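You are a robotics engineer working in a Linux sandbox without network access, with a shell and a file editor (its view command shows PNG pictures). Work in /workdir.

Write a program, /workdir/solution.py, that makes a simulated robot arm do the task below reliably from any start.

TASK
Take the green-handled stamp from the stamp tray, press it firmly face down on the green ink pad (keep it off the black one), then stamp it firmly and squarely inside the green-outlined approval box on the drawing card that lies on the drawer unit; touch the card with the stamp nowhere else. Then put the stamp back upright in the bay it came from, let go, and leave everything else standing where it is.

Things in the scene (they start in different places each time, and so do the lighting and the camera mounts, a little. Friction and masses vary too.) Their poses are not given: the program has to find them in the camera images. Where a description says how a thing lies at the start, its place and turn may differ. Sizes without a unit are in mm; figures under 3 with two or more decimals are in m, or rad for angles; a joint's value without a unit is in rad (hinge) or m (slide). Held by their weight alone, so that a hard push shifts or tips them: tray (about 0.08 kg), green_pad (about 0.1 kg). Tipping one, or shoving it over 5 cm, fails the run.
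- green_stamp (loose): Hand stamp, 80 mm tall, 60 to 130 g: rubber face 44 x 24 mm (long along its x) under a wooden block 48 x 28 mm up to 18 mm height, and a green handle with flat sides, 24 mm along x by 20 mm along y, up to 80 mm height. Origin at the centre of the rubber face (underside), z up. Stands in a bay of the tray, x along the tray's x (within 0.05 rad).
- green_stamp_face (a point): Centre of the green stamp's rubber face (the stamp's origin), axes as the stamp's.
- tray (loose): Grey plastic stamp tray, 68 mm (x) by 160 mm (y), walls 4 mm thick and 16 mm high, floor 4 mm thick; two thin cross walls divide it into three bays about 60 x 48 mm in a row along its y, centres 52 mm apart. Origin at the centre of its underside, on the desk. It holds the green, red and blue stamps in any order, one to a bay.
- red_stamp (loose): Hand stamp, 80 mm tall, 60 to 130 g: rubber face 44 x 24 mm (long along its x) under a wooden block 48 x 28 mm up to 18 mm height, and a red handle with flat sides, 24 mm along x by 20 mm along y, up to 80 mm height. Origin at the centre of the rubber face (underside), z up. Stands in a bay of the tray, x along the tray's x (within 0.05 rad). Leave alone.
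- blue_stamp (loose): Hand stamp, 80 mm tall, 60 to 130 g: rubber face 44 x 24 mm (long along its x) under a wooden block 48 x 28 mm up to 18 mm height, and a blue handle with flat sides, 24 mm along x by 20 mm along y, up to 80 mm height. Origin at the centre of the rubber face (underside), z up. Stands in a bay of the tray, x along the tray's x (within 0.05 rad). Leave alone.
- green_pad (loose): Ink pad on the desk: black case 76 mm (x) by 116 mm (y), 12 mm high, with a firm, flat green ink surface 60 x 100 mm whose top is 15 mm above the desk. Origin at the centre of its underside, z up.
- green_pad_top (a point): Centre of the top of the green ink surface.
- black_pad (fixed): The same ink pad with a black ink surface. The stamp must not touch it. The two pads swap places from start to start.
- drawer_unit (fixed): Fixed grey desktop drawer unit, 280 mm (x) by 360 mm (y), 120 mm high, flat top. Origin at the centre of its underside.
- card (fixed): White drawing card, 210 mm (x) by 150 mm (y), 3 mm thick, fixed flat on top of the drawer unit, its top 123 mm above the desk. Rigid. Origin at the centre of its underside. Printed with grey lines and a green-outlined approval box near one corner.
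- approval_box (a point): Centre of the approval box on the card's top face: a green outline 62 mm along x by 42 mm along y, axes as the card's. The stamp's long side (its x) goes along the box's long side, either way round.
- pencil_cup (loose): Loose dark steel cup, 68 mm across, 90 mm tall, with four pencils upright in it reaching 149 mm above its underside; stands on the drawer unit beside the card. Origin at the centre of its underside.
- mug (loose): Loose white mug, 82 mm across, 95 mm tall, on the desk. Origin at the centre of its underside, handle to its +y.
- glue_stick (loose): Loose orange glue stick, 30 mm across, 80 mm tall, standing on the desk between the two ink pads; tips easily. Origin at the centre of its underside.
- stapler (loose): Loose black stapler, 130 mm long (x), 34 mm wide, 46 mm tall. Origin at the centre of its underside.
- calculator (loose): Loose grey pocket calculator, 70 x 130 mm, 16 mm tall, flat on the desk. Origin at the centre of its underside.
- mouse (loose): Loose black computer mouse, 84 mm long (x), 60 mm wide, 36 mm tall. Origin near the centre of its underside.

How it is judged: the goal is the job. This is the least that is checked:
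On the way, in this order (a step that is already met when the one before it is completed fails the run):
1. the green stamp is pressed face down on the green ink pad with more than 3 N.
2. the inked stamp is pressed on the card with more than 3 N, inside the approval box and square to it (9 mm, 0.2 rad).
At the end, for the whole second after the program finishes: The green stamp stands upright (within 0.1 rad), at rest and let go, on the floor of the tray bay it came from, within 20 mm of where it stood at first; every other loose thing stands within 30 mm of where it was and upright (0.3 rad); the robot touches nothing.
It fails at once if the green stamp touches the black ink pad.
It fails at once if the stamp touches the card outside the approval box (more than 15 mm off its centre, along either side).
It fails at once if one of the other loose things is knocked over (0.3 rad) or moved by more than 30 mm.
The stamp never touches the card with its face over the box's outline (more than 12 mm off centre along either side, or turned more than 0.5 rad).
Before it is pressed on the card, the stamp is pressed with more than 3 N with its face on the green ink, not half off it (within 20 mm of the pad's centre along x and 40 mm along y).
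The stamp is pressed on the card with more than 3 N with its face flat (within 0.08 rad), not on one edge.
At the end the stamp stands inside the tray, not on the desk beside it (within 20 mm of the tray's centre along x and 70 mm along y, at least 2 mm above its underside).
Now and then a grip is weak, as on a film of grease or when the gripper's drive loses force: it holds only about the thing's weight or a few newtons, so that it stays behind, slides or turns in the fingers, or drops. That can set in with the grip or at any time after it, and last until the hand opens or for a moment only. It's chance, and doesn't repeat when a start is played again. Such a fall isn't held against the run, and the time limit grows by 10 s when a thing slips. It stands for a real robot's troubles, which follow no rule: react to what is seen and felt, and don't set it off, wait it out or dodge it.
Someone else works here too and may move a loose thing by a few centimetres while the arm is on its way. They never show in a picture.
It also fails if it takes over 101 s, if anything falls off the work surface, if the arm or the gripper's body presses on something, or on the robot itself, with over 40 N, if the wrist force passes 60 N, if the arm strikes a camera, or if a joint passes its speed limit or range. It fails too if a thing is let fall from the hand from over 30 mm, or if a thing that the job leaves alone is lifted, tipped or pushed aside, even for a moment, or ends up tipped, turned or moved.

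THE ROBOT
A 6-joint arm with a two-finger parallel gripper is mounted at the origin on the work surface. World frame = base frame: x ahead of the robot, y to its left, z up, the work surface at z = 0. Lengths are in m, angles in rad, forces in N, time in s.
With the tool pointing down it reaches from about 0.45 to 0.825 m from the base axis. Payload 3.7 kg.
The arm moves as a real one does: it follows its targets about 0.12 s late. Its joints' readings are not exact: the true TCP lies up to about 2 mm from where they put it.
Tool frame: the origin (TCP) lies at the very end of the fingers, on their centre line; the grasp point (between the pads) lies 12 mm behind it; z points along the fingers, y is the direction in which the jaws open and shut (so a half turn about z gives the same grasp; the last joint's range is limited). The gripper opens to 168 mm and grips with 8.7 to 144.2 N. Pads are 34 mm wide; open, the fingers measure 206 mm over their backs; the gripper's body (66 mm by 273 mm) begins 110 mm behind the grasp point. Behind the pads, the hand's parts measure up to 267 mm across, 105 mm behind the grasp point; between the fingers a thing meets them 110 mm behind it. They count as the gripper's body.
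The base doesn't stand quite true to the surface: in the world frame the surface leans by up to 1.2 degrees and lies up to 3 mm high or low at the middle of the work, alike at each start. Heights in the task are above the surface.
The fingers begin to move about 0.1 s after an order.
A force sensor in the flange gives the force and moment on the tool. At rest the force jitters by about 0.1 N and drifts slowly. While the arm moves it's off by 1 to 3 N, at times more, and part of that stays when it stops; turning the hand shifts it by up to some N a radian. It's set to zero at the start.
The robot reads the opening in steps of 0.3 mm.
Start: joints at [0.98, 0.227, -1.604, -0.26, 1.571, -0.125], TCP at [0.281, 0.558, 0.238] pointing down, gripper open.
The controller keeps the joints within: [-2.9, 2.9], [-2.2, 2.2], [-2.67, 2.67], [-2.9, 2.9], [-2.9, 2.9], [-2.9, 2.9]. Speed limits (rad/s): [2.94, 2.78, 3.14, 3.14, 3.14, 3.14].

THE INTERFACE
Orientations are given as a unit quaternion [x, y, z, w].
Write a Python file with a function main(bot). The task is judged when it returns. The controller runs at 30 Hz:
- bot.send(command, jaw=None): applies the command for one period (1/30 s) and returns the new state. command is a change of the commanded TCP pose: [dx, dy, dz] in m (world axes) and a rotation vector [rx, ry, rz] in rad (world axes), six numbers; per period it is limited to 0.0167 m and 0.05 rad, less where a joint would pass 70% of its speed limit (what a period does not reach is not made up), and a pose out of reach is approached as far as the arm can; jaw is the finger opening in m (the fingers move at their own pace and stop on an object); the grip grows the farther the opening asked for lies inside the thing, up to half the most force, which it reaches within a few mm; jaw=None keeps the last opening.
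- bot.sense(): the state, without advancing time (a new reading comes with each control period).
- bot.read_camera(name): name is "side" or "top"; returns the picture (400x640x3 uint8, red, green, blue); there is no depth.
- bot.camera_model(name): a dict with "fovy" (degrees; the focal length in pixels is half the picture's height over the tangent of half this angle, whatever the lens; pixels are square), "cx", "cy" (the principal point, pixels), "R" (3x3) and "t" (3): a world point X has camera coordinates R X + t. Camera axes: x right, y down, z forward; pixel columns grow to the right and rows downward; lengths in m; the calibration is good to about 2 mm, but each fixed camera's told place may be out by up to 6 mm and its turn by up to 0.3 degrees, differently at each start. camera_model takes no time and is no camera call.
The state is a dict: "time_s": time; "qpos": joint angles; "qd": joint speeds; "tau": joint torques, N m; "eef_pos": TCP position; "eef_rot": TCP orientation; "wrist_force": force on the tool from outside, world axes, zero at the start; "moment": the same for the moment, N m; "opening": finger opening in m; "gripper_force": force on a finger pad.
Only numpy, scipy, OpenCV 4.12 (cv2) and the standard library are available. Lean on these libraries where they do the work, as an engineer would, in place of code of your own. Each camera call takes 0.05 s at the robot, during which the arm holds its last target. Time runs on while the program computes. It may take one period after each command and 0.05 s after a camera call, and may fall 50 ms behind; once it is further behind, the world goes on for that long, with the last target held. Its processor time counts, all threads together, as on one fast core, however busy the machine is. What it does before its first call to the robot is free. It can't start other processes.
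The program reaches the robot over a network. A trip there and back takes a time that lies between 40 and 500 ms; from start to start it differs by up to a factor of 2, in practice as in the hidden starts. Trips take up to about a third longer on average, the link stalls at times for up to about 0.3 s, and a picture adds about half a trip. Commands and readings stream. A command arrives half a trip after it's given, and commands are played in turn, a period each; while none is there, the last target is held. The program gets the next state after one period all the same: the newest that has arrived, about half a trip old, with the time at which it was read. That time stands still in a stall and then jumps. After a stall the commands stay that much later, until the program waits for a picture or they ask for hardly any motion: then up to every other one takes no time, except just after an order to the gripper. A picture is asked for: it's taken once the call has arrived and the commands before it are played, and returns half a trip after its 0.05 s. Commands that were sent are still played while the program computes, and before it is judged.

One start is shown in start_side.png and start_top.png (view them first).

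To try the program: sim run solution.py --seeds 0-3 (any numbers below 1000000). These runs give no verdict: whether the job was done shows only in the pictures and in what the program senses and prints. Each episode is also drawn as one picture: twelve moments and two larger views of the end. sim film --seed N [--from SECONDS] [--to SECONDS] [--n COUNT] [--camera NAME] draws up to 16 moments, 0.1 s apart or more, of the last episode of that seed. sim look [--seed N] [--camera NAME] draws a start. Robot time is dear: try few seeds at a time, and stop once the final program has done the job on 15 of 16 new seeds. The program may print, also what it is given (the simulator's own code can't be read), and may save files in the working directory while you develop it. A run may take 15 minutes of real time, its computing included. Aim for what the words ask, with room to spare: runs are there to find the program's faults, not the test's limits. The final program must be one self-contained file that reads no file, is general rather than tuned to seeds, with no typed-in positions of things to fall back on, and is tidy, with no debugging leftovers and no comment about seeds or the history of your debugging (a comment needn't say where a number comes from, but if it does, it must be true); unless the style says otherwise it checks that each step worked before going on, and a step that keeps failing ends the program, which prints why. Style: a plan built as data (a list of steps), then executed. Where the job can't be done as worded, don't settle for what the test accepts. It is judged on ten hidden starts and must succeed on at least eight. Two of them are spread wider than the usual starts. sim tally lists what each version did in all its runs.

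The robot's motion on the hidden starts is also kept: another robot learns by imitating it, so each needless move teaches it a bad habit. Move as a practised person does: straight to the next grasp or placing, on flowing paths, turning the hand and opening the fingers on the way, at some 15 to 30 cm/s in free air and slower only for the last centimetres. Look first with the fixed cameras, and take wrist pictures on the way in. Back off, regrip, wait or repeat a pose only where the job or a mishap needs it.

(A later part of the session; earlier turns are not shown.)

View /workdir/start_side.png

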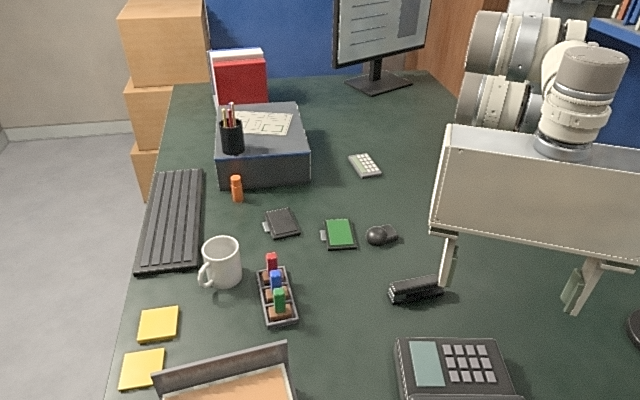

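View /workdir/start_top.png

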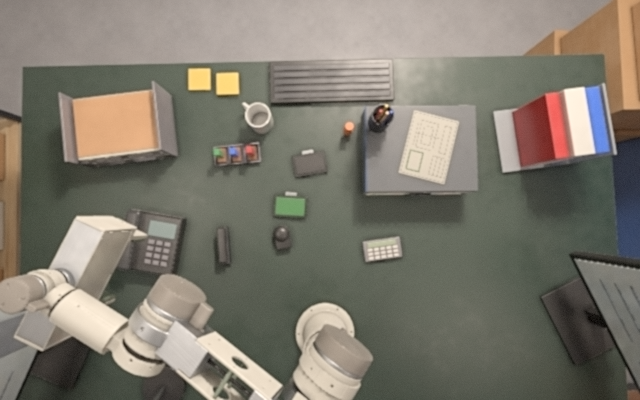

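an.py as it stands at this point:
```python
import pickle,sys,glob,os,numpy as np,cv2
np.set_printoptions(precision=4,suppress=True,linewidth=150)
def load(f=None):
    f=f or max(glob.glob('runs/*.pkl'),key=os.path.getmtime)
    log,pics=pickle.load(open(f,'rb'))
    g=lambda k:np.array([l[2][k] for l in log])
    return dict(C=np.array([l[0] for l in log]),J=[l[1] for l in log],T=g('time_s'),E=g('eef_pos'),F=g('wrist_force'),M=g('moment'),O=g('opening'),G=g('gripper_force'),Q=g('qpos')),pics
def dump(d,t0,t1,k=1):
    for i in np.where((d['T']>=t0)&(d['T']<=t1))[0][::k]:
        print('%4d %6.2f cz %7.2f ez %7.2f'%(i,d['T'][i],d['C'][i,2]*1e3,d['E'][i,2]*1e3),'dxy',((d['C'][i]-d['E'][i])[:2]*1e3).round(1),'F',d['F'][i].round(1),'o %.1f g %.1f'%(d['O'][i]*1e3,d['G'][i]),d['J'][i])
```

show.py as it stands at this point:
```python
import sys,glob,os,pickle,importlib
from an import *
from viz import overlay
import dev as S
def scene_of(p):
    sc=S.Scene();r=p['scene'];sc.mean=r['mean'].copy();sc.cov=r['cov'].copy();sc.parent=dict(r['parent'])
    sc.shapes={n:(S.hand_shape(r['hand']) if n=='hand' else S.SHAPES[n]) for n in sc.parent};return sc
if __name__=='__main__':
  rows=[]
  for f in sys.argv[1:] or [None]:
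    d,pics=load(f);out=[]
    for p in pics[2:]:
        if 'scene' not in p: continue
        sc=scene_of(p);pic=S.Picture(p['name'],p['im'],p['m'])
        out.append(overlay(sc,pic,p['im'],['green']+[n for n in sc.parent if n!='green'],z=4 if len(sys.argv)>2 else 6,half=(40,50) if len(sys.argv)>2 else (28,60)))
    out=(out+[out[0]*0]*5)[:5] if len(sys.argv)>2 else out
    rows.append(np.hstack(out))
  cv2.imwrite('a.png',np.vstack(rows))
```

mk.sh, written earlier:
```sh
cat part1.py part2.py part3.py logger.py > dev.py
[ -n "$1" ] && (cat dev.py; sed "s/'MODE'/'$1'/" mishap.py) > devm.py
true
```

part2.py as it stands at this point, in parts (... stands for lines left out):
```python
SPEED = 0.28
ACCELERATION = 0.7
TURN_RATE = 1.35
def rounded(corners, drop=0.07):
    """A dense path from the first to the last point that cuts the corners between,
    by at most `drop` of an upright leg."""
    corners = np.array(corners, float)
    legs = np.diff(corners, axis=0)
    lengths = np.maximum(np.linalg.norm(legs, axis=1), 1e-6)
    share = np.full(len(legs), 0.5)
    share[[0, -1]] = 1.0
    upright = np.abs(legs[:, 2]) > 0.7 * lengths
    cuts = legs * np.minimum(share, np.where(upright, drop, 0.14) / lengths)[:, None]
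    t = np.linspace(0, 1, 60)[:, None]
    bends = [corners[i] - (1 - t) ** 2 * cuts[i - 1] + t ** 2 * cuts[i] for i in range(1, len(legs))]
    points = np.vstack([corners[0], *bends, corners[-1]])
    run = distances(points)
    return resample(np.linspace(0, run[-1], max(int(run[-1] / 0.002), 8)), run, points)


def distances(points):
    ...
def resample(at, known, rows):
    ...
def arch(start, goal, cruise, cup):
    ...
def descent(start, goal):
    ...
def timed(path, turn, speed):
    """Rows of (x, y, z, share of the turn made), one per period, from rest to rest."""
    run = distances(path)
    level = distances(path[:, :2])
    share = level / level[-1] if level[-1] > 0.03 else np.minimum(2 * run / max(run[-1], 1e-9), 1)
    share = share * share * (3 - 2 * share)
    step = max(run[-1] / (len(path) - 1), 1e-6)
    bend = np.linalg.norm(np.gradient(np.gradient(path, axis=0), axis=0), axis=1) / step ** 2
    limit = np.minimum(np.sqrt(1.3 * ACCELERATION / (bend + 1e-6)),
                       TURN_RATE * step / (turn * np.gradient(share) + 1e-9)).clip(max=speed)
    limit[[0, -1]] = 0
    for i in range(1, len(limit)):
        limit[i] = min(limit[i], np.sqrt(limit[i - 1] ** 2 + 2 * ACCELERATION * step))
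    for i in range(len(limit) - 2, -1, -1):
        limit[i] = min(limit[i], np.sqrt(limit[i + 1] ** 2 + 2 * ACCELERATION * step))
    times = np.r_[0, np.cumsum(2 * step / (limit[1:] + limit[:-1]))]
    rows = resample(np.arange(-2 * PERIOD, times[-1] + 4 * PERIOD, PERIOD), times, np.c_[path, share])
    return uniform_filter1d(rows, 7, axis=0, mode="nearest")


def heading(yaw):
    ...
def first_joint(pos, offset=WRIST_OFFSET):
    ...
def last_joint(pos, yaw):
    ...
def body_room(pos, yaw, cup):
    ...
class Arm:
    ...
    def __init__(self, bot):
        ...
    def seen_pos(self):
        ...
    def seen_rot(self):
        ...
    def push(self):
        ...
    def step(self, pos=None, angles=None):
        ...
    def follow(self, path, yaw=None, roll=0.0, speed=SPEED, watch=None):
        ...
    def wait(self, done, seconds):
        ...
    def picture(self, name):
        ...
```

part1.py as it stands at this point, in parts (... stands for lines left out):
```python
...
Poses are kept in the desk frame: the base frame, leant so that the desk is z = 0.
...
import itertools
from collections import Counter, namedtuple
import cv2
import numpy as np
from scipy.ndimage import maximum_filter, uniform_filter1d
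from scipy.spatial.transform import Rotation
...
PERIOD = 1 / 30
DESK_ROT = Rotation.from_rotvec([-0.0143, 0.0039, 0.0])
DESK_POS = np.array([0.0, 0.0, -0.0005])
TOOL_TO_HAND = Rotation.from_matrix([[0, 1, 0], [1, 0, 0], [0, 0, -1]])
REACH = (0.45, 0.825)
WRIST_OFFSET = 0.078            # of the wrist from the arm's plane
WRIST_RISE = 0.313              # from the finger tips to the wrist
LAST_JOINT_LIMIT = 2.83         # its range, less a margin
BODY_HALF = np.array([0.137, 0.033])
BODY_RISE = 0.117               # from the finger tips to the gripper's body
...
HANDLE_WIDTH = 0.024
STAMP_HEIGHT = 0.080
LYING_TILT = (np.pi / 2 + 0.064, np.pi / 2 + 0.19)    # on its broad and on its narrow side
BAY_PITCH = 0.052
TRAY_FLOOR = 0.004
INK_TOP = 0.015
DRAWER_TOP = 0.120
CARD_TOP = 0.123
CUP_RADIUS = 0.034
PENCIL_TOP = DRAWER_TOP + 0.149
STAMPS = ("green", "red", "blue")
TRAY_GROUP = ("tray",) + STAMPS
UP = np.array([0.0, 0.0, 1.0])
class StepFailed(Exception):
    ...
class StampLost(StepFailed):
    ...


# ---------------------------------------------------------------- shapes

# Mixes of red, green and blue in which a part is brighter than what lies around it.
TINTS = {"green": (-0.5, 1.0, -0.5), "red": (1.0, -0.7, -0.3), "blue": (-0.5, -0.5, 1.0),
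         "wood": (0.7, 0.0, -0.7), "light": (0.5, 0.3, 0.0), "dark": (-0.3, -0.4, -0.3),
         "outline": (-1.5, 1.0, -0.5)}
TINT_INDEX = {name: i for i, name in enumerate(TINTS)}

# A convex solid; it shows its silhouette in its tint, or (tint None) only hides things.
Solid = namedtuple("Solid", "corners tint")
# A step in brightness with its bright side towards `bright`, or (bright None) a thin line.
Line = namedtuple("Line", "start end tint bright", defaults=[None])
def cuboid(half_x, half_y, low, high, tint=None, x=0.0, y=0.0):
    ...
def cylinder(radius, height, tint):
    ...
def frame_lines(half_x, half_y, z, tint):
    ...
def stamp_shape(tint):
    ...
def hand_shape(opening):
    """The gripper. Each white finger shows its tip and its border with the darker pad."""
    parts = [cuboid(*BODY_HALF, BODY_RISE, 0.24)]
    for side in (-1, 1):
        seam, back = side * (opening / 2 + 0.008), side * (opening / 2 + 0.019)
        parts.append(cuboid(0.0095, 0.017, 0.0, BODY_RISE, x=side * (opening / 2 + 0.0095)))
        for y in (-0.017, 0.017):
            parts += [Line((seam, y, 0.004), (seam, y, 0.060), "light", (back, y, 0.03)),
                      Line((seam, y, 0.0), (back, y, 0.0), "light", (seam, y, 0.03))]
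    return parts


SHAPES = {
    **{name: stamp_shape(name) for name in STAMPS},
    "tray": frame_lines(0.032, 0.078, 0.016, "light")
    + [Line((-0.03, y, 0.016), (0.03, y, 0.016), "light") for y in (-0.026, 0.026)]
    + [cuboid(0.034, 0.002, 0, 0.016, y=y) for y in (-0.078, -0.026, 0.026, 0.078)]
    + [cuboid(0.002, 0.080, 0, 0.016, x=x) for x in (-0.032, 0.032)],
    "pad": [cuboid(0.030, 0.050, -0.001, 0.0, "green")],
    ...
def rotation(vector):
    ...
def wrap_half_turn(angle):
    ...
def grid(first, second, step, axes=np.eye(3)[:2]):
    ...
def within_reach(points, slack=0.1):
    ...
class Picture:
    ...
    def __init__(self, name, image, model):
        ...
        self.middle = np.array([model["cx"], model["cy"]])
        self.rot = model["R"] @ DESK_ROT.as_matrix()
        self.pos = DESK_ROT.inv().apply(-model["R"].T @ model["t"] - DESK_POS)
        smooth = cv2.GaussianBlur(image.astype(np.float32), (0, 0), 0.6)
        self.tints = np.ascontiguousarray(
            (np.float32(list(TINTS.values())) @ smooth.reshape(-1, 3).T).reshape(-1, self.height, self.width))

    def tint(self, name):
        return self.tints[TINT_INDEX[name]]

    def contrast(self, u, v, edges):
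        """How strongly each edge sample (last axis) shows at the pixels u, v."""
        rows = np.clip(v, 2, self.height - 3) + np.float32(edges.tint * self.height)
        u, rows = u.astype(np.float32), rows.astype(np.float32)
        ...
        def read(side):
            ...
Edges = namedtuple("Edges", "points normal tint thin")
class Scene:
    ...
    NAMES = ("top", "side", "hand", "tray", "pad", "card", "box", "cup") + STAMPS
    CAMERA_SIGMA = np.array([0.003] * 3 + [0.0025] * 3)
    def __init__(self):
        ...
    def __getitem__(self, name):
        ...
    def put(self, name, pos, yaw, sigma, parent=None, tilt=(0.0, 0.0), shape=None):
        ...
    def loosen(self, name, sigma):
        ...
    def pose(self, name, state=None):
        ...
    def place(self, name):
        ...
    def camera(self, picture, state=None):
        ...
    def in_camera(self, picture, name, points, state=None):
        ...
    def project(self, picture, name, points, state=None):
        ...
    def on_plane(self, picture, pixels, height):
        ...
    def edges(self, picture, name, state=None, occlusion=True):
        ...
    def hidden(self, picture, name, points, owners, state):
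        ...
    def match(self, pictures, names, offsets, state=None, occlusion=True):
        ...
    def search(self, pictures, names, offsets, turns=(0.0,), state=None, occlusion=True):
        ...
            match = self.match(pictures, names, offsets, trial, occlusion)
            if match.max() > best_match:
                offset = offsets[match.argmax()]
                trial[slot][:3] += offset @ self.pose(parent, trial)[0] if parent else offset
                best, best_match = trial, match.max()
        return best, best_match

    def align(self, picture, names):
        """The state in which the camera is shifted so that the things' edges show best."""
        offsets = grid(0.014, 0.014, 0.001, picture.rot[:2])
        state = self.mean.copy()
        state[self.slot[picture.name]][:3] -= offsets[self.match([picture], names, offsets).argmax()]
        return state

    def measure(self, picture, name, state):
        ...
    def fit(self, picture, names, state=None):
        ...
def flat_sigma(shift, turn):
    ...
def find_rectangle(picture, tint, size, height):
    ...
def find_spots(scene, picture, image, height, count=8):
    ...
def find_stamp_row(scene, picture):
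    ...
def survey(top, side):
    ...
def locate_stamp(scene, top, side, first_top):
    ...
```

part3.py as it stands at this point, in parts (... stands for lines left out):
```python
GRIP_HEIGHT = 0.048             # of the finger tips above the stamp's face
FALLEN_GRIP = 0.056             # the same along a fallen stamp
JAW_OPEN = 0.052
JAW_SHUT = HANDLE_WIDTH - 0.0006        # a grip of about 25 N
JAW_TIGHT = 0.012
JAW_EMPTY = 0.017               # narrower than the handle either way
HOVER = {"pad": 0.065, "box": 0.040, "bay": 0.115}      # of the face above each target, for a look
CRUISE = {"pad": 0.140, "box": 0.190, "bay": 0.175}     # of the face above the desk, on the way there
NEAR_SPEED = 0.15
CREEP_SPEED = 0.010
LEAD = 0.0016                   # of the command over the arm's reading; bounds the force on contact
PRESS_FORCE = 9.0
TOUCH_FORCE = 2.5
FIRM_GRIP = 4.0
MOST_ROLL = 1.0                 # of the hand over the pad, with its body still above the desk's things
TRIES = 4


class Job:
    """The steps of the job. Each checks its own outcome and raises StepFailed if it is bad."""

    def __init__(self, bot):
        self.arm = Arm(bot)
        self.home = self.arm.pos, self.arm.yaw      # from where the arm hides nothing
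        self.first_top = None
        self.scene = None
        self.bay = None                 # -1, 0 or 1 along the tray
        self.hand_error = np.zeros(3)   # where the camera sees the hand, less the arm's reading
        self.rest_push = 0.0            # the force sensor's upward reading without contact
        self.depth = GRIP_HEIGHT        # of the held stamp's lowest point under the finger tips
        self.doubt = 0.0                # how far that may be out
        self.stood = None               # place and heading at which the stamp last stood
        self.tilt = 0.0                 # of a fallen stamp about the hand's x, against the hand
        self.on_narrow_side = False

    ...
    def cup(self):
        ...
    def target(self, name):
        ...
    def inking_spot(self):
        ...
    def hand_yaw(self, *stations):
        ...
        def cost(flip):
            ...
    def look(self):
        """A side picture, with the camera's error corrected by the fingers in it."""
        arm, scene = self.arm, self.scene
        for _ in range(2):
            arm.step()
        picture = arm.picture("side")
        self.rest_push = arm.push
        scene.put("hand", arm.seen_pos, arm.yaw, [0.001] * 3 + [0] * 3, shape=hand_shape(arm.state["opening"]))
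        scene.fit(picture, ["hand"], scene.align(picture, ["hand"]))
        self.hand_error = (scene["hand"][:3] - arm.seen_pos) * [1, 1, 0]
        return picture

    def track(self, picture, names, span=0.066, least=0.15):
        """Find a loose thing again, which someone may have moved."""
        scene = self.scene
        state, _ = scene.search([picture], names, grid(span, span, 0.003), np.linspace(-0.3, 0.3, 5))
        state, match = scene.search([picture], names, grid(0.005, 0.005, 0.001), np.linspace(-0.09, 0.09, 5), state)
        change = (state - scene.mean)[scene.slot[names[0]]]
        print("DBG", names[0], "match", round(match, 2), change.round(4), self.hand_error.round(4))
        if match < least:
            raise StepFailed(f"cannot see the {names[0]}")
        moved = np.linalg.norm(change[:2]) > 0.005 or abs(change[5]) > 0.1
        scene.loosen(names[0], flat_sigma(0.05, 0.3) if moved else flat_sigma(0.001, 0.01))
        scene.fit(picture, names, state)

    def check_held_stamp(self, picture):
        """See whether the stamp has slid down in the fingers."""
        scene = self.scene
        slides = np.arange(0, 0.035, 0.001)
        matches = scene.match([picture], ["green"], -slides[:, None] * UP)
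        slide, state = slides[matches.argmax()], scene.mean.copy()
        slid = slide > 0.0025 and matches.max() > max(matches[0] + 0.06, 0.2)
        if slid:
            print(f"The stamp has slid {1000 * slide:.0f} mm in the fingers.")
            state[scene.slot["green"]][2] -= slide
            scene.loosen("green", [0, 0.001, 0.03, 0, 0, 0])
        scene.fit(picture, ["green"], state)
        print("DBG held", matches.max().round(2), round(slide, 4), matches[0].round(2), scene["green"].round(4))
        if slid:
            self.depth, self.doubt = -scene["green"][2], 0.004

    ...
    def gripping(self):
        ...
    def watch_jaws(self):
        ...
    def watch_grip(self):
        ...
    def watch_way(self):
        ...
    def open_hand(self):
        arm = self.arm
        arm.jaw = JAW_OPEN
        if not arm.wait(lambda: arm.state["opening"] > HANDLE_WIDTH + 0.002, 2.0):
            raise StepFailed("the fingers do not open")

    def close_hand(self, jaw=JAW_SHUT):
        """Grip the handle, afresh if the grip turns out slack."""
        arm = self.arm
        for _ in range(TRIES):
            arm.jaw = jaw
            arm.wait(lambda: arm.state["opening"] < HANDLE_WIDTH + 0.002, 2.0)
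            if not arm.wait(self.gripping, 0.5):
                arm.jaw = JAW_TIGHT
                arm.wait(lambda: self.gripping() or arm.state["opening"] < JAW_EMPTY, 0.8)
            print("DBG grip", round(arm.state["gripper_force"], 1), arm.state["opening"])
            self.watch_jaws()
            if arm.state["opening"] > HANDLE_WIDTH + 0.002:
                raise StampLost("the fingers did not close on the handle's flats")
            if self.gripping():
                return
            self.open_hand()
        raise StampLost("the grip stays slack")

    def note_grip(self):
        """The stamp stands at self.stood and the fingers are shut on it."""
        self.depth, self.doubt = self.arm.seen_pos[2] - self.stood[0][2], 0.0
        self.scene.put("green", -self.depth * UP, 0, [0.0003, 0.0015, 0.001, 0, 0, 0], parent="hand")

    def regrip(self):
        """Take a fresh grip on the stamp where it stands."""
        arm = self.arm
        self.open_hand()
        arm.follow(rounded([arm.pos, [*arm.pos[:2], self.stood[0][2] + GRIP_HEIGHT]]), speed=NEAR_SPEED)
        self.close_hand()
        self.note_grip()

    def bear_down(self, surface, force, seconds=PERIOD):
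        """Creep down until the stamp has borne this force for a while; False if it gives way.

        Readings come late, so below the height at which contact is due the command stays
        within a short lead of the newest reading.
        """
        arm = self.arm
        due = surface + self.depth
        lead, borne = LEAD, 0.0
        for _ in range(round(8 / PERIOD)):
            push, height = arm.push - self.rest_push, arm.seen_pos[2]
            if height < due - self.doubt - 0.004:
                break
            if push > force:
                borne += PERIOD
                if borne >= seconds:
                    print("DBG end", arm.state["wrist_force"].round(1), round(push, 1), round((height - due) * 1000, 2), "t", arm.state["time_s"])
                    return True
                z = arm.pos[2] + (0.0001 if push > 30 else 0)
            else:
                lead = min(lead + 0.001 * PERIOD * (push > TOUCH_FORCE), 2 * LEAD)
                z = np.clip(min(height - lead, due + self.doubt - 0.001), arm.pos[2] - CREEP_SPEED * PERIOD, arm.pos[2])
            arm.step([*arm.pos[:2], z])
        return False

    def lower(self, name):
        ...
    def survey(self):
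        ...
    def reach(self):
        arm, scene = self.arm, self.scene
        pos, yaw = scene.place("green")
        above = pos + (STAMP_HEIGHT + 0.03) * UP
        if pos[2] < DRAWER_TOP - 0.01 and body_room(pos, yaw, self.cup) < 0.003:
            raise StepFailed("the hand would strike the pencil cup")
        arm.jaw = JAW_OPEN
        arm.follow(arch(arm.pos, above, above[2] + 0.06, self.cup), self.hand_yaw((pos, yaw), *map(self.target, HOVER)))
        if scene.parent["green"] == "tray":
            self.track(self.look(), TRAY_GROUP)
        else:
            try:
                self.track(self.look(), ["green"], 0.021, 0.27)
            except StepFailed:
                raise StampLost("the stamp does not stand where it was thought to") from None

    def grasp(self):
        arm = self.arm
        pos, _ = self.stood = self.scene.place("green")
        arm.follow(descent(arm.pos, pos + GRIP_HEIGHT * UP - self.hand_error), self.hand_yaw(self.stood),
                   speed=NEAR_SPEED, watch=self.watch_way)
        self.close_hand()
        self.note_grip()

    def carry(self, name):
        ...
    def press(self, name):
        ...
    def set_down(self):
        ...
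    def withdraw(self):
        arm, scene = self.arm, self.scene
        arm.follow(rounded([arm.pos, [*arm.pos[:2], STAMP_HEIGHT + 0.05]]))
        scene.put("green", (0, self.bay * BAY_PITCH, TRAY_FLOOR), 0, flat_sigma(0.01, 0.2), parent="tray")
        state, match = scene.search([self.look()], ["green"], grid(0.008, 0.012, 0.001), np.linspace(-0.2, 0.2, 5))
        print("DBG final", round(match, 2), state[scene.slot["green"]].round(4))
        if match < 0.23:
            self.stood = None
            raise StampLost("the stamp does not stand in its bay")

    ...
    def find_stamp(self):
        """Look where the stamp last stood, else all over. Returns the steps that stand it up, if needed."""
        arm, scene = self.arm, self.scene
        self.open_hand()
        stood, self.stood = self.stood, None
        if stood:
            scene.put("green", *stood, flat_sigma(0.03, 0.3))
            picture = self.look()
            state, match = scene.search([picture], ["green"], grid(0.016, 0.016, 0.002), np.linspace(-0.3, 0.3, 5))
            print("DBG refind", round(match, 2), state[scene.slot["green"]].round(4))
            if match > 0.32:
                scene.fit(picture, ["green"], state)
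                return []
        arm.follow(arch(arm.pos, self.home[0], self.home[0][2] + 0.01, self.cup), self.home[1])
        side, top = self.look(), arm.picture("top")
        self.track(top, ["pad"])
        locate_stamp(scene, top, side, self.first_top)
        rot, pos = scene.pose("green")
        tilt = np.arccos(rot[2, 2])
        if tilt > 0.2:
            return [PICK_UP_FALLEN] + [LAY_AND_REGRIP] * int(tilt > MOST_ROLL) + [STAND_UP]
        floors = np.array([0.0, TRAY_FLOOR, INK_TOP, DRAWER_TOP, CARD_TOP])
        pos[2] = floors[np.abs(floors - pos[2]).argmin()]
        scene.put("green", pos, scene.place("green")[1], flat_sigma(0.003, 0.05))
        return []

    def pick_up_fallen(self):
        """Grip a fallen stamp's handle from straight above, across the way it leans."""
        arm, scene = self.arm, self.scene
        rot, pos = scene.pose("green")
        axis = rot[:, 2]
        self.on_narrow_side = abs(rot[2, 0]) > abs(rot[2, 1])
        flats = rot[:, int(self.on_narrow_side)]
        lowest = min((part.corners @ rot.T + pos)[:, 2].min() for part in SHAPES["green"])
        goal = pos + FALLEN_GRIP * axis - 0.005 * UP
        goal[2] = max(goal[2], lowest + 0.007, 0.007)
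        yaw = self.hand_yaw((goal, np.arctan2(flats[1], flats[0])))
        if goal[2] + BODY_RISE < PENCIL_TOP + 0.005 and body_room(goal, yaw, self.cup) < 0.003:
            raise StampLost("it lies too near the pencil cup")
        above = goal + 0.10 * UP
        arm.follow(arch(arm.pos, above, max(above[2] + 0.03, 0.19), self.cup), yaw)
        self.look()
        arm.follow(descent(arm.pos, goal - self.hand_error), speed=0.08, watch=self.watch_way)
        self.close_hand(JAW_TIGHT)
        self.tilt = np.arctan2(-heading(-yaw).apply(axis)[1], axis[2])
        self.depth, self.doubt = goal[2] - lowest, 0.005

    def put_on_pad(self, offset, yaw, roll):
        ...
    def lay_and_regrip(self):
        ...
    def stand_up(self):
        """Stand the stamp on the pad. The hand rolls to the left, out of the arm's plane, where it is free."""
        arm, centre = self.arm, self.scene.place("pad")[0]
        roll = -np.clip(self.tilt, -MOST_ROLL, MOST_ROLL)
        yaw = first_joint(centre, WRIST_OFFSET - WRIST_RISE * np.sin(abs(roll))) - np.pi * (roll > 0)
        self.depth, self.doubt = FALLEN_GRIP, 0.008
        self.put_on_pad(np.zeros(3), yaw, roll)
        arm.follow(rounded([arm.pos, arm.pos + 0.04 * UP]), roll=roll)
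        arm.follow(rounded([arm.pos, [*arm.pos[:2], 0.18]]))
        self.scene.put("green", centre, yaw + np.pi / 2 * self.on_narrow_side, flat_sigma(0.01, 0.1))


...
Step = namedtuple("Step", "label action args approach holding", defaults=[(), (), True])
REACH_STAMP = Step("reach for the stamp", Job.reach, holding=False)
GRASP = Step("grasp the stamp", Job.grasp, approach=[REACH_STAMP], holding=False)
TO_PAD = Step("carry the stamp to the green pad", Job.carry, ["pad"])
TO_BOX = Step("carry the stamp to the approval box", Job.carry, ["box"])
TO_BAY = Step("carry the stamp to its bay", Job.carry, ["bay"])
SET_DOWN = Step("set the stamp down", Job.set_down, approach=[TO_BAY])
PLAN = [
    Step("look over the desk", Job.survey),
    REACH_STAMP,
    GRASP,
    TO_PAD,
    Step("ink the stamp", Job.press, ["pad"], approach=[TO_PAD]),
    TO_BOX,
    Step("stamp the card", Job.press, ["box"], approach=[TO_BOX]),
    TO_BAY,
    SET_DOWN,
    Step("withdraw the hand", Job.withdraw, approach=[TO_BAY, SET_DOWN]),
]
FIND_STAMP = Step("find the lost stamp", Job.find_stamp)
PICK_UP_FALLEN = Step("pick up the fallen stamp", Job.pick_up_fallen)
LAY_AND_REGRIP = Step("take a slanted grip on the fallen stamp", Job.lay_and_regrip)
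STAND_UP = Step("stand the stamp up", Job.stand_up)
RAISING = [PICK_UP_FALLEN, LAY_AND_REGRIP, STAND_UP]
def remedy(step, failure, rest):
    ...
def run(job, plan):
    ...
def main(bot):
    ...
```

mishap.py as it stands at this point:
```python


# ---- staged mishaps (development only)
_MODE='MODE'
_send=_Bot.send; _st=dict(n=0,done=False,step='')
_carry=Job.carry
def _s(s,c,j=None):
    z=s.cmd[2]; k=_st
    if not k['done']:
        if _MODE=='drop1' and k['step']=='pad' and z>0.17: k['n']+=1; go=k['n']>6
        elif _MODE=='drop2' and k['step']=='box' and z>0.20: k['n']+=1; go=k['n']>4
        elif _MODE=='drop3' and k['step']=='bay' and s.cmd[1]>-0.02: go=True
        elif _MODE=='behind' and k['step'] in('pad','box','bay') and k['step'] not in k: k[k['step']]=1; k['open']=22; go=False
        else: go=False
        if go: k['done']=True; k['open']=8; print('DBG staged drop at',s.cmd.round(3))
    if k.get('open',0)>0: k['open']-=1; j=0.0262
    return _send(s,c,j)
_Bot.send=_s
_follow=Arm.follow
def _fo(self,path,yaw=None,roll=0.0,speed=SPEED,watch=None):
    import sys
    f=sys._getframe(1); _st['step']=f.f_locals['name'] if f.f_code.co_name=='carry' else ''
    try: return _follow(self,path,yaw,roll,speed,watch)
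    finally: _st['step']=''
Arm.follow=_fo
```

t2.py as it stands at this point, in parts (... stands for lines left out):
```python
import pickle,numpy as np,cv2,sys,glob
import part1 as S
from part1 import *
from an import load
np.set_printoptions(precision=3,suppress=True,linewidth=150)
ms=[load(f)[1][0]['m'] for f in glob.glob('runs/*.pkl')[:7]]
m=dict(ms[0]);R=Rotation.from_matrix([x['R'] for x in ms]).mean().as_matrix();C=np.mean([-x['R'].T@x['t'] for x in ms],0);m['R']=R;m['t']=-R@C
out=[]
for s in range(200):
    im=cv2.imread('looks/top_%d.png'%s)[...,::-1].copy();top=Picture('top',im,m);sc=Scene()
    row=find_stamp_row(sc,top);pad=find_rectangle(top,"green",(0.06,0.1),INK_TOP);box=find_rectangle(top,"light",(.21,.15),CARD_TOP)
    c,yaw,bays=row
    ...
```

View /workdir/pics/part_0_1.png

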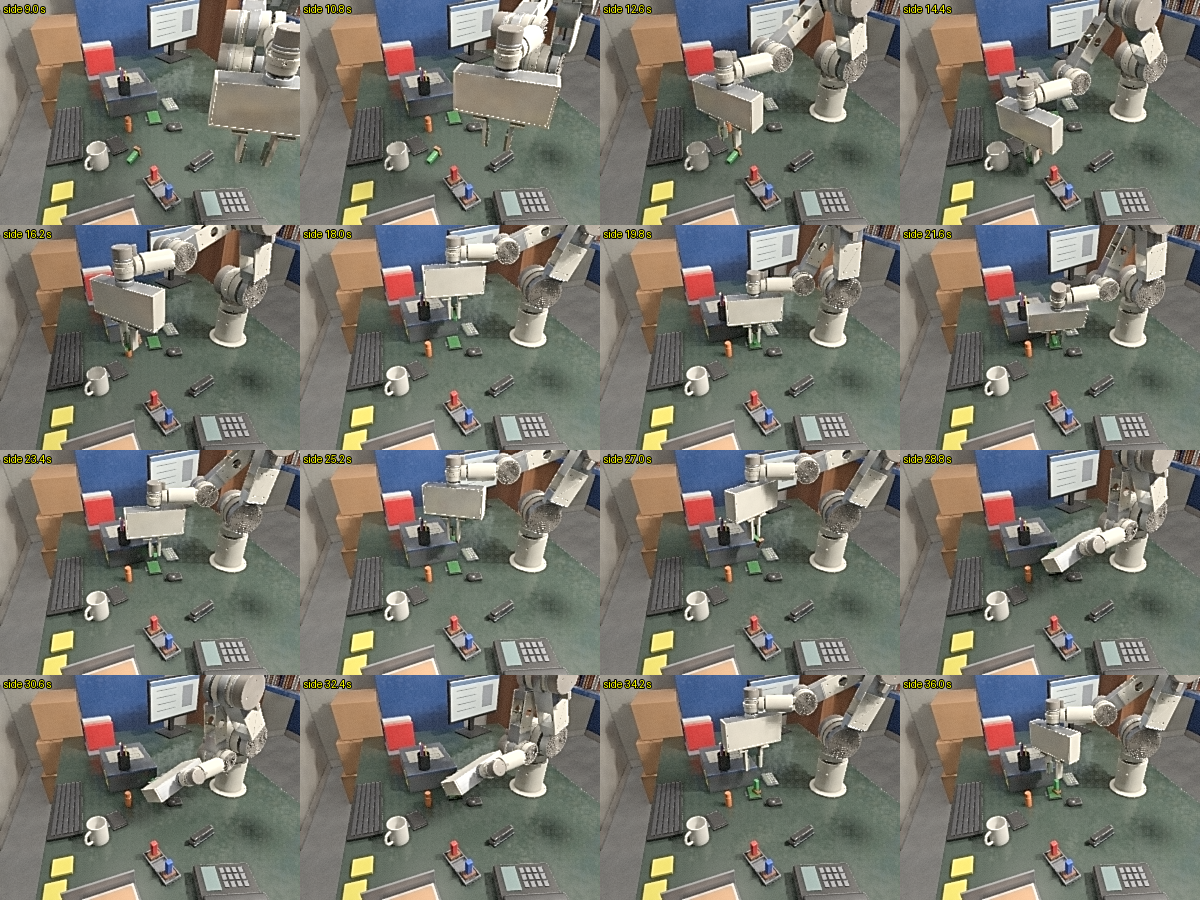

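```bash
cd /workdir; python3 - <<'E'
def rep(a,b):
    global s
    assert a in s,a
    s=s.replace(a,b)
s=open('part2.py').read()
rep("max(int(run[-1] / 0.002), 8)","max(int(run[-1] / 0.002), 30)")
rep("np.minimum(2 * run / max(run[-1], 1e-9), 1)","np.minimum(np.linspace(0, 2, len(path)), 1)")
rep('''    return uniform_filter1d(rows, 7, axis=0, mode="nearest")
''','''    rows = uniform_filter1d(rows, 7, axis=0, mode="nearest")
    stretch = max(1.0, turn * np.diff(rows[:, 3]).max() / (1.08 * TURN_RATE * PERIOD))
    return resample(np.linspace(0, len(rows) - 1, round(len(rows) * stretch)), np.arange(len(rows)), rows)
''')
open('part2.py','w').write(s)
s=open('part1.py').read()
rep("def align(self, picture, names):","def align(self, picture, names, span=0.014):")
rep("grid(0.014, 0.014, 0.001, picture.rot[:2])","grid(span, span, 0.001, picture.rot[:2])")
open('part1.py','w').write(s)
s=open('part3.py').read()
rep('''        scene.put("hand", arm''','''        span = 0.005 if "hand" in scene.shapes else 0.012
        scene.put("hand", arm''')
rep('scene.align(picture, ["hand"])','scene.align(picture, ["hand"], span)')
rep("span=0.066, least=0.15):","span=0.066):")
rep("if match < least:","if match < 0.15:")
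rep("def track(self, picture, names, span=0.066):","def track(self, picture, names):")
rep("grid(span, span, 0.003), np.linspace(-0.3","grid(0.066, 0.066, 0.003), np.linspace(-0.3")
a=s.index("        else:\n            try:");b=s.index("    def grasp")
s=s[:a]+'''        elif not self.spot_stamp(self.look()):
            raise StampLost("the stamp does not stand where it was thought to")

'''+s[b:]
rep('''    def check_held_stamp''','''    def spot_stamp(self, picture):
        """Whether the stamp stands upright near its estimated place; if so, correct that."""
        scene = self.scene
        state, match = scene.search([picture], ["green"], grid(0.02, 0.02, 0.001))
        print("DBG spot", round(match, 2), (state - scene.mean)[scene.slot["green"]].round(4))
        if match > 0.25:
            scene.loosen("green", flat_sigma(0.02, 0.0))
            scene.fit(picture, ["green"], state)
        return match > 0.25

    def check_held_stamp''')
a=s.index('            scene.put("green", *stood');b=s.index("        arm.follow(arch(arm.pos, self.home")
s=s[:a]+'''            scene.put("green", *stood, flat_sigma(0.003, 0.02))
            if self.spot_stamp(self.look()):
                return []
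'''+s[b:]
rep("flat_sigma(0.003, 0.05))","flat_sigma(0.003, 0.02))")
rep("flat_sigma(0.01, 0.1))","flat_sigma(0.003, 0.02))")
a=s.index('        scene.put("green", (0, self.bay');b=s.index("            self.stood = None\n            raise")
s=s[:a]+'''        scene.put("green", *self.stood, flat_sigma(0.003, 0.02))
        standing = self.spot_stamp(self.look())
        astray = heading(-self.stood[1]).apply(scene.place("green")[0] - self.stood[0])
        if not standing or abs(astray[0]) > 0.009 or abs(astray[1]) > 0.013:
'''+s[b:]
rep('''            if arm.state["opening"] > HANDLE_WIDTH + 0.002:
                raise StampLost("the fingers did not''','''            if arm.state["opening"] > HANDLE_WIDTH + 0.006:
                raise StampLost("the fingers did not''')
rep('''arm.wait(lambda: arm.state["opening"] < HANDLE_WIDTH + 0.002, 2.0)
            if not''','''arm.wait(lambda: arm.state["opening"] < HANDLE_WIDTH + 0.002 or self.gripping(), 2.0)
            if not''')
rep('''        arm.jaw = JAW_OPEN
        if not arm.wait(lambda: arm.state["opening"] > HANDLE_WIDTH + 0.002, 2.0):''','''        arm.jaw = JAW_OPEN
        if not arm.wait(lambda: arm.state["opening"] > HANDLE_WIDTH + 0.002 and not self.gripping(), 2.0):''')
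rep('''    def note_grip(self):''','''    def skew(self):
        """How far the handle is turned in the fingers, either way, going by the opening."""
        def reading():
            return (self.arm.state["opening"] - HANDLE_WIDTH) / 0.018

        self.arm.wait(lambda: reading() < MOST_SKEW, 0.3)
        return reading()

    def grip_standing_stamp(self):
        """Close on the stamp at self.stood, turning the hand if the handle sits askew."""
        arm = self.arm
        self.close_hand()
        first = self.skew()
        for turn in (first, -2 * first):
            if self.skew() < MOST_SKEW:
                break
            self.open_hand()
            arm.follow(rounded([arm.pos, arm.pos]), arm.yaw + turn)
            self.close_hand()
        if self.skew() > 2 * MOST_SKEW:
            self.stood = None
            raise StampLost("the handle sits askew in the fingers")
        self.note_grip()

    def note_grip(self):''')
rep('''        self.close_hand()
        self.note_grip()

    def bear''','''        self.grip_standing_stamp()

    def bear''')
rep('''        self.close_hand()
        self.note_grip()

    def carry''','''        self.grip_standing_stamp()

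    def carry''')
rep("TOUCH_FORCE = 2.5","TOUCH_FORCE = 3.5")
rep("seconds=PERIOD):","seconds=0.05):")
rep("MOST_ROLL =","MOST_SKEW = 0.06\nMOST_ROLL =")
open('part3.py','w').write(s)
s=open('mishap.py').read()
rep("    if k.get('open',0)>0","""    if _MODE=='weak':
        if k['step']=='box' and z>0.21 and 'sl' not in k: k['sl']=1; k['open']=3
        if k.get('weak') and j>0.04: k['weak']=False
        if k.get('weak'): j=0.02408
    if k.get('open',0)>0""")
rep("j=0.0262","j=0.0262 if _MODE!='weak' else 0.0246")
s+='''
_lower=Job.lower
def _lo(self,name):
    _lower(self,name)
    if _MODE=='weak' and name=='pad': _st['weak']=True
Job.lower=_lo
if _MODE=='leave':
    def _leave(job):
        arm=job.arm; job.open_hand(); arm.follow(rounded([arm.pos,arm.pos+.06*UP]))
        arm.follow(arch(arm.pos,np.array([.45,.2,.25]),.26,job.cup)); arm.picture('top'); job.scene.fit(arm.picture('side'),['box'])
    PLAN[7:]=[Step('leave',_leave)]
'''
open('mishap.py','w').write(s)
E
sh mk.sh weak; cat > t3.py <<'E'
import glob,numpy as np,cv2
from an import load
from show import scene_of,S
rows=[]
for f in sorted(glob.glob('runs/*.pkl'))[:15]:
    d,p=load(f)
    # first finger alignment: best vs. best distant peak
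    sc=scene_of(p[1]);q=p[2];pic=S.Picture('side',q['im'],q['m']);h=q['scene']['mean'][12:18]
    sc.put('hand',h[:3],h[5],[.001]*3+[0]*3,shape=S.hand_shape(q['s']['opening']))
    o=S.grid(.014,.014,.001,pic.rot[:2]);m=sc.match([pic],['hand'],o);b=o[m.argmax()]
    far=np.abs((o-b)@pic.rot[0])>.004
    r='%s hand %.2f/%.2f at %s'%(f[5:],m.max(),m[far].max(),((pic.rot[:2]@b)*1e3).round())
    # pad with a painted mug in front of it
    q=p[3];sc=scene_of(q)
    for dy in (None,.14,.11):
      for dx in ((0,) if dy is None else (0,.025)):
        im=q['im'].copy();pic=S.Picture('side',im,q['m'])
        if dy:
            c=sc.place('pad')[0];e=pic.pos-c;e[2]=0;e/=np.linalg.norm(e)
            pts=S.cylinder(.041,.095,None).corners+c*[1,1,0]+dy*e+[dx,0,0];R,C=sc.camera(pic);x=(pts-C)@R.T
            cv2.fillConvexPoly(im,cv2.convexHull(np.int32(pic.focal*x[:,:2]/x[:,2:]+pic.middle)),(215,212,200));pic=S.Picture('side',im,q['m'])
        o=S.grid(.066,.066,.003);st,m=sc.search([pic],['pad'],o,np.linspace(-.3,.3,5));st,m=sc.search([pic],['pad'],S.grid(.005,.005,.001),np.linspace(-.09,.09,5),st)
        ch=(st-sc.mean)[24:30]
        r+=' | %.2f %3.0f %3.0f %.2f'%(m,ch[0]*1e3,ch[1]*1e3,ch[5])
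    print(r)
E
python3 t3.py; sim run devm.py --seeds 2 | grep -v "DBG >"
```

```text
r214560847.pkl hand 0.70/0.36 at [-2. -1.] | 0.48   0   0 0.00 | 0.29  -1  -3 -0.05 | 0.35  -1  -1 0.00 | 0.18   3 -10 -0.24 | 0.28  -2  -1 0.05
r214783986.pkl hand 0.72/0.57 at [-1. -0.] | 0.50   0  -1 0.00 | 0.33 -11 -66 0.06 | 0.32  -2  -3 0.05 | 0.09   4 -17 -0.10 | 0.26  -3  -6 0.05
r214785105.pkl hand 0.67/0.39 at [1. 1.] | 0.52   0  -1 0.00 | 0.33  -8 -64 -0.09 | 0.33  -2  -1 0.05 | 0.11   3 -17 -0.15 | 0.27  -2  -3 -0.09
r214785351.pkl hand 0.71/0.34 at [-5.  2.] | 0.48   0  -1 0.00 | 0.27   2  -4 -0.15 | 0.30  -2  -8 0.09 | 0.16   6  -9 -0.25 | 0.25  -1  -1 0.05
r214785407.pkl hand 0.60/0.19 at [ 2. -3.] | 0.49   1  -1 -0.04 | 0.36   4 -59 -0.04 | 0.33   0  -1 -0.04 | 0.15 -15 -13 0.39 | 0.27   0  -7 0.05
r214801078.pkl hand 0.63/0.11 at [-1. -0.] | 0.46   0  -1 0.00 | 0.23   5  -5 -0.34 | 0.30  -1  -2 0.05 | 0.11  10 -14 -0.30 | 0.23  -2  -6 0.00
r214801125.pkl hand 0.72/0.35 at [ 1. -2.] | 0.28   0  -7 0.00 | 0.29   1  -5 -0.09 | 0.28   0  -3 0.00 | 0.21   6  -6 -0.30 | 0.23  -1  -4 0.00
r215399262.pkl hand 0.72/0.44 at [-1.  1.] | 0.50   0   0 0.00 | 0.36 -12 -64 -0.04 | 0.31  -2  -2 0.05 | 0.14  35 -11 0.10 | 0.25  -3  -2 0.05
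r215399330.pkl hand 0.60/0.28 at [ 2. -1.] | 0.46   0  -1 0.00 | 0.38  -2 -55 -0.10 | 0.29   0  -4 0.00 | 0.13  -1  -9 0.06 | 0.23  -2  -1 0.05
r215399670.pkl hand 0.71/0.44 at [-1. -0.] | 0.32  -1  -1 0.05 | 0.30  -9 -41 0.00 | 0.30  -2  -2 0.09 | 0.20   1  -3 0.00 | 0.28  -1  -1 0.00
r215400791.pkl hand 0.57/0.32 at [-0. -4.] | 0.38  -3  -1 0.09 | 0.33   2 -65 -0.15 | 0.28  -2   0 0.05 | 0.08   6 -14 -0.26 | 0.20  -1  -8 -0.15
r215412201.pkl hand 0.60/0.28 at [-1. -2.] | 0.47   0   0 0.00 | 0.40  -9 -47 -0.05 | 0.33  -1  -3 0.05 | 0.15   4  -6 -0.15 | 0.27   0   0 0.05
r215414066.pkl hand 0.66/0.42 at [-3. -0.] | 0.46   0  -1 0.00 | 0.25  -4 -11 0.15 | 0.32  -1  -3 0.00 | 0.14   8 -10 -0.30 | 0.27  -1  -1 0.00
r215414309.pkl hand 0.70/0.39 at [1. 0.] | 0.46   0   1 0.00 | 0.36  -6 -51 0.00 | 0.29  -1   2 0.05 | 0.19 -52 -69 -0.39 | 0.24  -2  -1 0.05
r215414886.pkl hand 0.64/0.46 at [ 1. -4.] | 0.45   0   0 0.00 | 0.38  -4 -40 0.05 | 0.32  -1  -2 0.05 | 0.16  -4  -4 0.10 | 0.25   0   0 0.05
seed 2: ran (22.06 s, 2.1 s of it while the program computed)
  peaks (forces smoothed over 0.04 s; joint_speed as a share of its limit): {'wrist_N': 9.76, 'joint_speed': 0.29}; upsets: ['green_pad was moved 19 mm at 6.0 s']
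  printed:
    DBG tray match 0.53 [0. 0. 0. 0. 0. 0.] [ 0.0008  0.0002 -0.    ]
    DBG grip 12.9 0.024069
    DBG held 0.5 0.0 0.5 [-0.     -0.0002 -0.0492  0.      0.      0.    ]
    DBG pad match 0.48 [ 0.017 -0.011  0.     0.     0.     0.   ] [0.0002 0.0001 0.    ]
    The stamp has shifted in the fingers; taking a fresh grip.
    DBG grip 12.9 0.024069
    DBG end [-2.   0.6  9.4] 10.3 -0.05 t 11.2583
    Could not carry the stamp to the approval box: the stamp is not between the fingers.
    DBG spot 0.07 [-0.001  0.02   0.     0.     0.     0.   ]
    DBG pad match 0.42 [0.015 0.004 0.    0.    0.    0.255] [0.0005 0.0004 0.    ]
    DBG guess 0.43 0.43 [ 0.657 -0.019  0.015  1.62   0.089  4.548]
    DBG guess 0.42 0.42 [ 0.657 -0.014  0.021 -0.113  1.714  3.066]
    DBG guess 0.4 0.43 [ 0.657 -0.02   0.016  1.633  0.075  4.551]
    DBG guess 0.39 0.42 [ 0.657 -0.018  0.02  -0.146  1.713  2.985]
    DBG guess 0.38 0.42 [ 0.657 -0.011  0.021 -0.094  1.712  3.127]
    DBG guess 0.36 0.43 [ 0.658 -0.016  0.018  1.672  0.079  4.62 ]
    Could not pick up the fallen stamp: it lies too near the pencil cup.
    DBG pad match 0.42 [-0.001  0.     0.     0.     0.     0.   ] [0.0004 0.0003 0.    ]
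    DBG guess 0.43 0.43 [ 0.657 -0.019  0.016  1.625  0.095  4.549]
    DBG guess 0.42 0.42 [ 0.657 -0.014  0.021 -0.111  1.715  3.072]
    DBG guess 0.4 0.43 [ 0.657 -0.02   0.016  1.632  0.073  4.547]
    DBG guess 0.39 0.42 [ 0.657 -0.018  0.02  -0.147  1.714  2.978]
    DBG guess 0.38 0.42 [ 0.657 -0.011  0.021 -0.093  1.717  3.123]
    DBG guess 0.36 0.43 [ 0.658 -0.016  0.018  1.674  0.067  4.621]
    Could not pick up the fallen stamp: it lies too near the pencil cup.
    DBG pad match 0.41 [0. 0. 0. 0. 0. 0.] [0.0004 0.0002 0.    ]
    DBG guess 0.43 0.43 [ 0.657 -0.019  0.015  1.618  0.096  4.539]
    DBG guess 0.42 0.42 [ 0.657 -0.013  0.022 -0.118  1.718  3.074]
    DBG guess 0.4 0.43 [ 0.657 -0.019  0.016  1.623  0.083  4.545]
    DBG guess 0.39 0.41 [ 0.657 -0.017  0.021 -0.149  1.716  2.981]
    DBG guess 0.38 0.42 [ 0.657 -0.011  0.021 -0.104  1.72   3.122]
    DBG guess 0.36 0.43 [ 0.657 -0.017  0.016  1.634  0.082  4.58 ]
    Could not pick up the fallen stamp: it lies too near the pencil cup.
    DBG pad match 0.41 [0. 0. 0. 0. 0. 0.] [0.0004 0.0002 0.    ]
    DBG guess 0.44 0.43 [ 0.657 -0.018  0.015  1.621  0.094  4.552]
    DBG guess 0.42 0.42 [ 0.657 -0.014  0.021 -0.111  1.712  3.06 ]
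    DBG guess 0.4 0.43 [ 0.657 -0.019  0.016  1.629  0.077  4.556]
    DBG guess 0.39 0.42 [ 0.657 -0.017  0.02  -0.141  1.714  2.99 ]
    DBG guess 0.38 0.42 [ 0.657 -0.011  0.021 -0.099  1.716  3.106]
    DBG guess 0.36 0.43 [ 0.658 -0.015  0.017  1.671  0.07   4.624]
    Could not pick up the fallen stamp: it lies too near the pencil cup.
    Giving up after 4 tries.
    /workdir/runs/r215857728.pkl
seed 2 drawn, picture: /workdir/pics/film_28_2.png
1 run
```

```bash
cd /workdir; python3 - <<'E'
def rep(a,b):
    global s
    assert a in s,a
    s=s.replace(a,b)
s=open('part1.py').read()
rep('''"outline": (-1.5, 1.0, -0.5)}''','''"outline": (-1.5, 1.0, -0.5), "ink": (-0.5, 1.0, -0.5)}''')
rep('''
    def tint(self, name):''','''        # The desk is greenish too; only what is greener than it counts as ink.
        ink = self.tint("ink")
        np.maximum(ink, np.percentile(ink[::4, ::4], 80) + 5, out=ink)

    def tint(self, name):''')
rep('-0.001, 0.0, "green")','-0.001, 0.0, "ink")')
open('part1.py','w').write(s)
s=open('part3.py').read()
rep('''        self.on_narrow_side = abs(rot[2, 0]) > abs(rot[2, 1])
        flats = rot[:, int(self.on_narrow_side)]
''','''        flats = min(rot.T[:2], key=lambda direction: abs(direction[2]))
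''')
rep('''        self.tilt = np.arctan2(-heading''','''        self.on_narrow_side = arm.state["opening"] < HANDLE_WIDTH - 0.002
        self.tilt = np.arctan2(-heading''')
open('part3.py','w').write(s)
E
sh mk.sh; python3 t3.py | cut -c45-; python3 - <<'E'
import cv2,numpy as np
T=np.float32([-.5,1,-.5])
for c,N in (('side',40),('top',200)):
  r=[]
  for s in range(N):
    g=cv2.GaussianBlur(cv2.imread('looks/%s_%d.png'%(c,s)).astype(np.float32),(0,0),.6)@T
    r.append(np.percentile(g[::4,::4],80))
  print(c,np.min(r),np.median(r),np.max(r))
E
sed -i 's/sc.put(.pad.,\*pad/sc.put("pad",*pad/' t2.py; OMP_NUM_THREADS=1 python3 t2.py | grep -E "m_pad|padyaw"; sim film --seed 2 --from 7 --to 16 --n 12
```

View /workdir/pics/film_28_2.png

```text
 0.48  -1  -1 0.00 | 0.40 -10 -39 -0.09 | 0.34  -1  -1 0.00 | 0.18  -1  -1 0.00 | 0.28  -1   0 0.05
 0.49   0  -1 0.00 | 0.26 -14 -65 0.00 | 0.31  -2  -3 0.05 | 0.08  -2 -12 0.00 | 0.26  -2  -3 0.05
.52  -1   0 0.00 | 0.30  -4 -67 0.05 | 0.33  -2   0 0.05 | 0.07  -6  -9 0.15 | 0.27  -2  -3 -0.09
 0.48   0  -1 0.00 | 0.26   0  -2 -0.04 | 0.30  -1  -1 0.05 | 0.15  -1  -2 0.00 | 0.25  -1  -1 0.05
 0.47   1  -3 -0.04 | 0.34   4 -59 -0.04 | 0.31   0  -4 -0.04 | 0.14  -5  -7 0.06 | 0.26  -1  -8 -0.10
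 0.46  -1  -2 0.00 | 0.35   3 -63 0.00 | 0.29  -1  -1 0.05 | 0.10   2  -8 -0.04 | 0.23  -2  -5 0.00
 0.27   0  -3 -0.04 | 0.27   0  -3 -0.04 | 0.27   0  -3 -0.04 | 0.20  -1  -2 0.05 | 0.23   0  -2 -0.04
 0.50   0   0 0.00 | 0.32 -12 -64 -0.04 | 0.30  -1  -1 0.00 | 0.03   3 -10 -0.19 | 0.25  -1  -1 -0.04
 0.45   0  -2 0.00 | 0.39   1 -56 0.00 | 0.29   0  -4 0.00 | 0.14   6  -5 -0.15 | 0.23   0  -4 0.00
 0.31  -1  -2 0.00 | 0.25  -1  -3 0.05 | 0.29   0  -1 0.00 | 0.20   0  -2 0.00 | 0.28   0  -1 0.00
 0.32  -1  -3 0.00 | 0.31   2 -66 -0.15 | 0.27  -1   0 0.00 | 0.06   4 -10 -0.20 | 0.20  -2  -6 -0.06
 0.47   0   0 0.00 | 0.39  -9 -47 -0.05 | 0.33  -2  -5 0.05 | 0.16   3  -5 -0.10 | 0.27   0   0 0.05
 0.46   0  -1 0.00 | 0.25  -2  -3 0.06 | 0.32  -1  -1 0.00 | 0.14   5  -4 -0.15 | 0.27  -1  -2 0.00
.46   0   0 0.00 | 0.34  -6 -52 0.00 | 0.29   0   1 0.00 | 0.12  -4   1 0.06 | 0.23   0   0 0.00
 0.44   0   0 0.00 | 0.35  -4 -41 0.05 | 0.30   0   0 0.00 | 0.16  -1  -2 0.05 | 0.24   0   0 0.05
side 6.6280456 9.796667 13.196697
top 6.288973 8.512337 10.272783
m_pad [0.124 0.231 0.304 0.308] [ 41 108 102  69] 0.398 [0.436 0.438 0.441 0.445] [168 179  94  88]
padyaw [-0.217 -0.217 -0.214 -0.213] [  3 162  23  48] 0.002 [0.208 0.216 0.224 0.237] [ 16 184 100 118]
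picture: /workdir/pics/part_1_2.png
```

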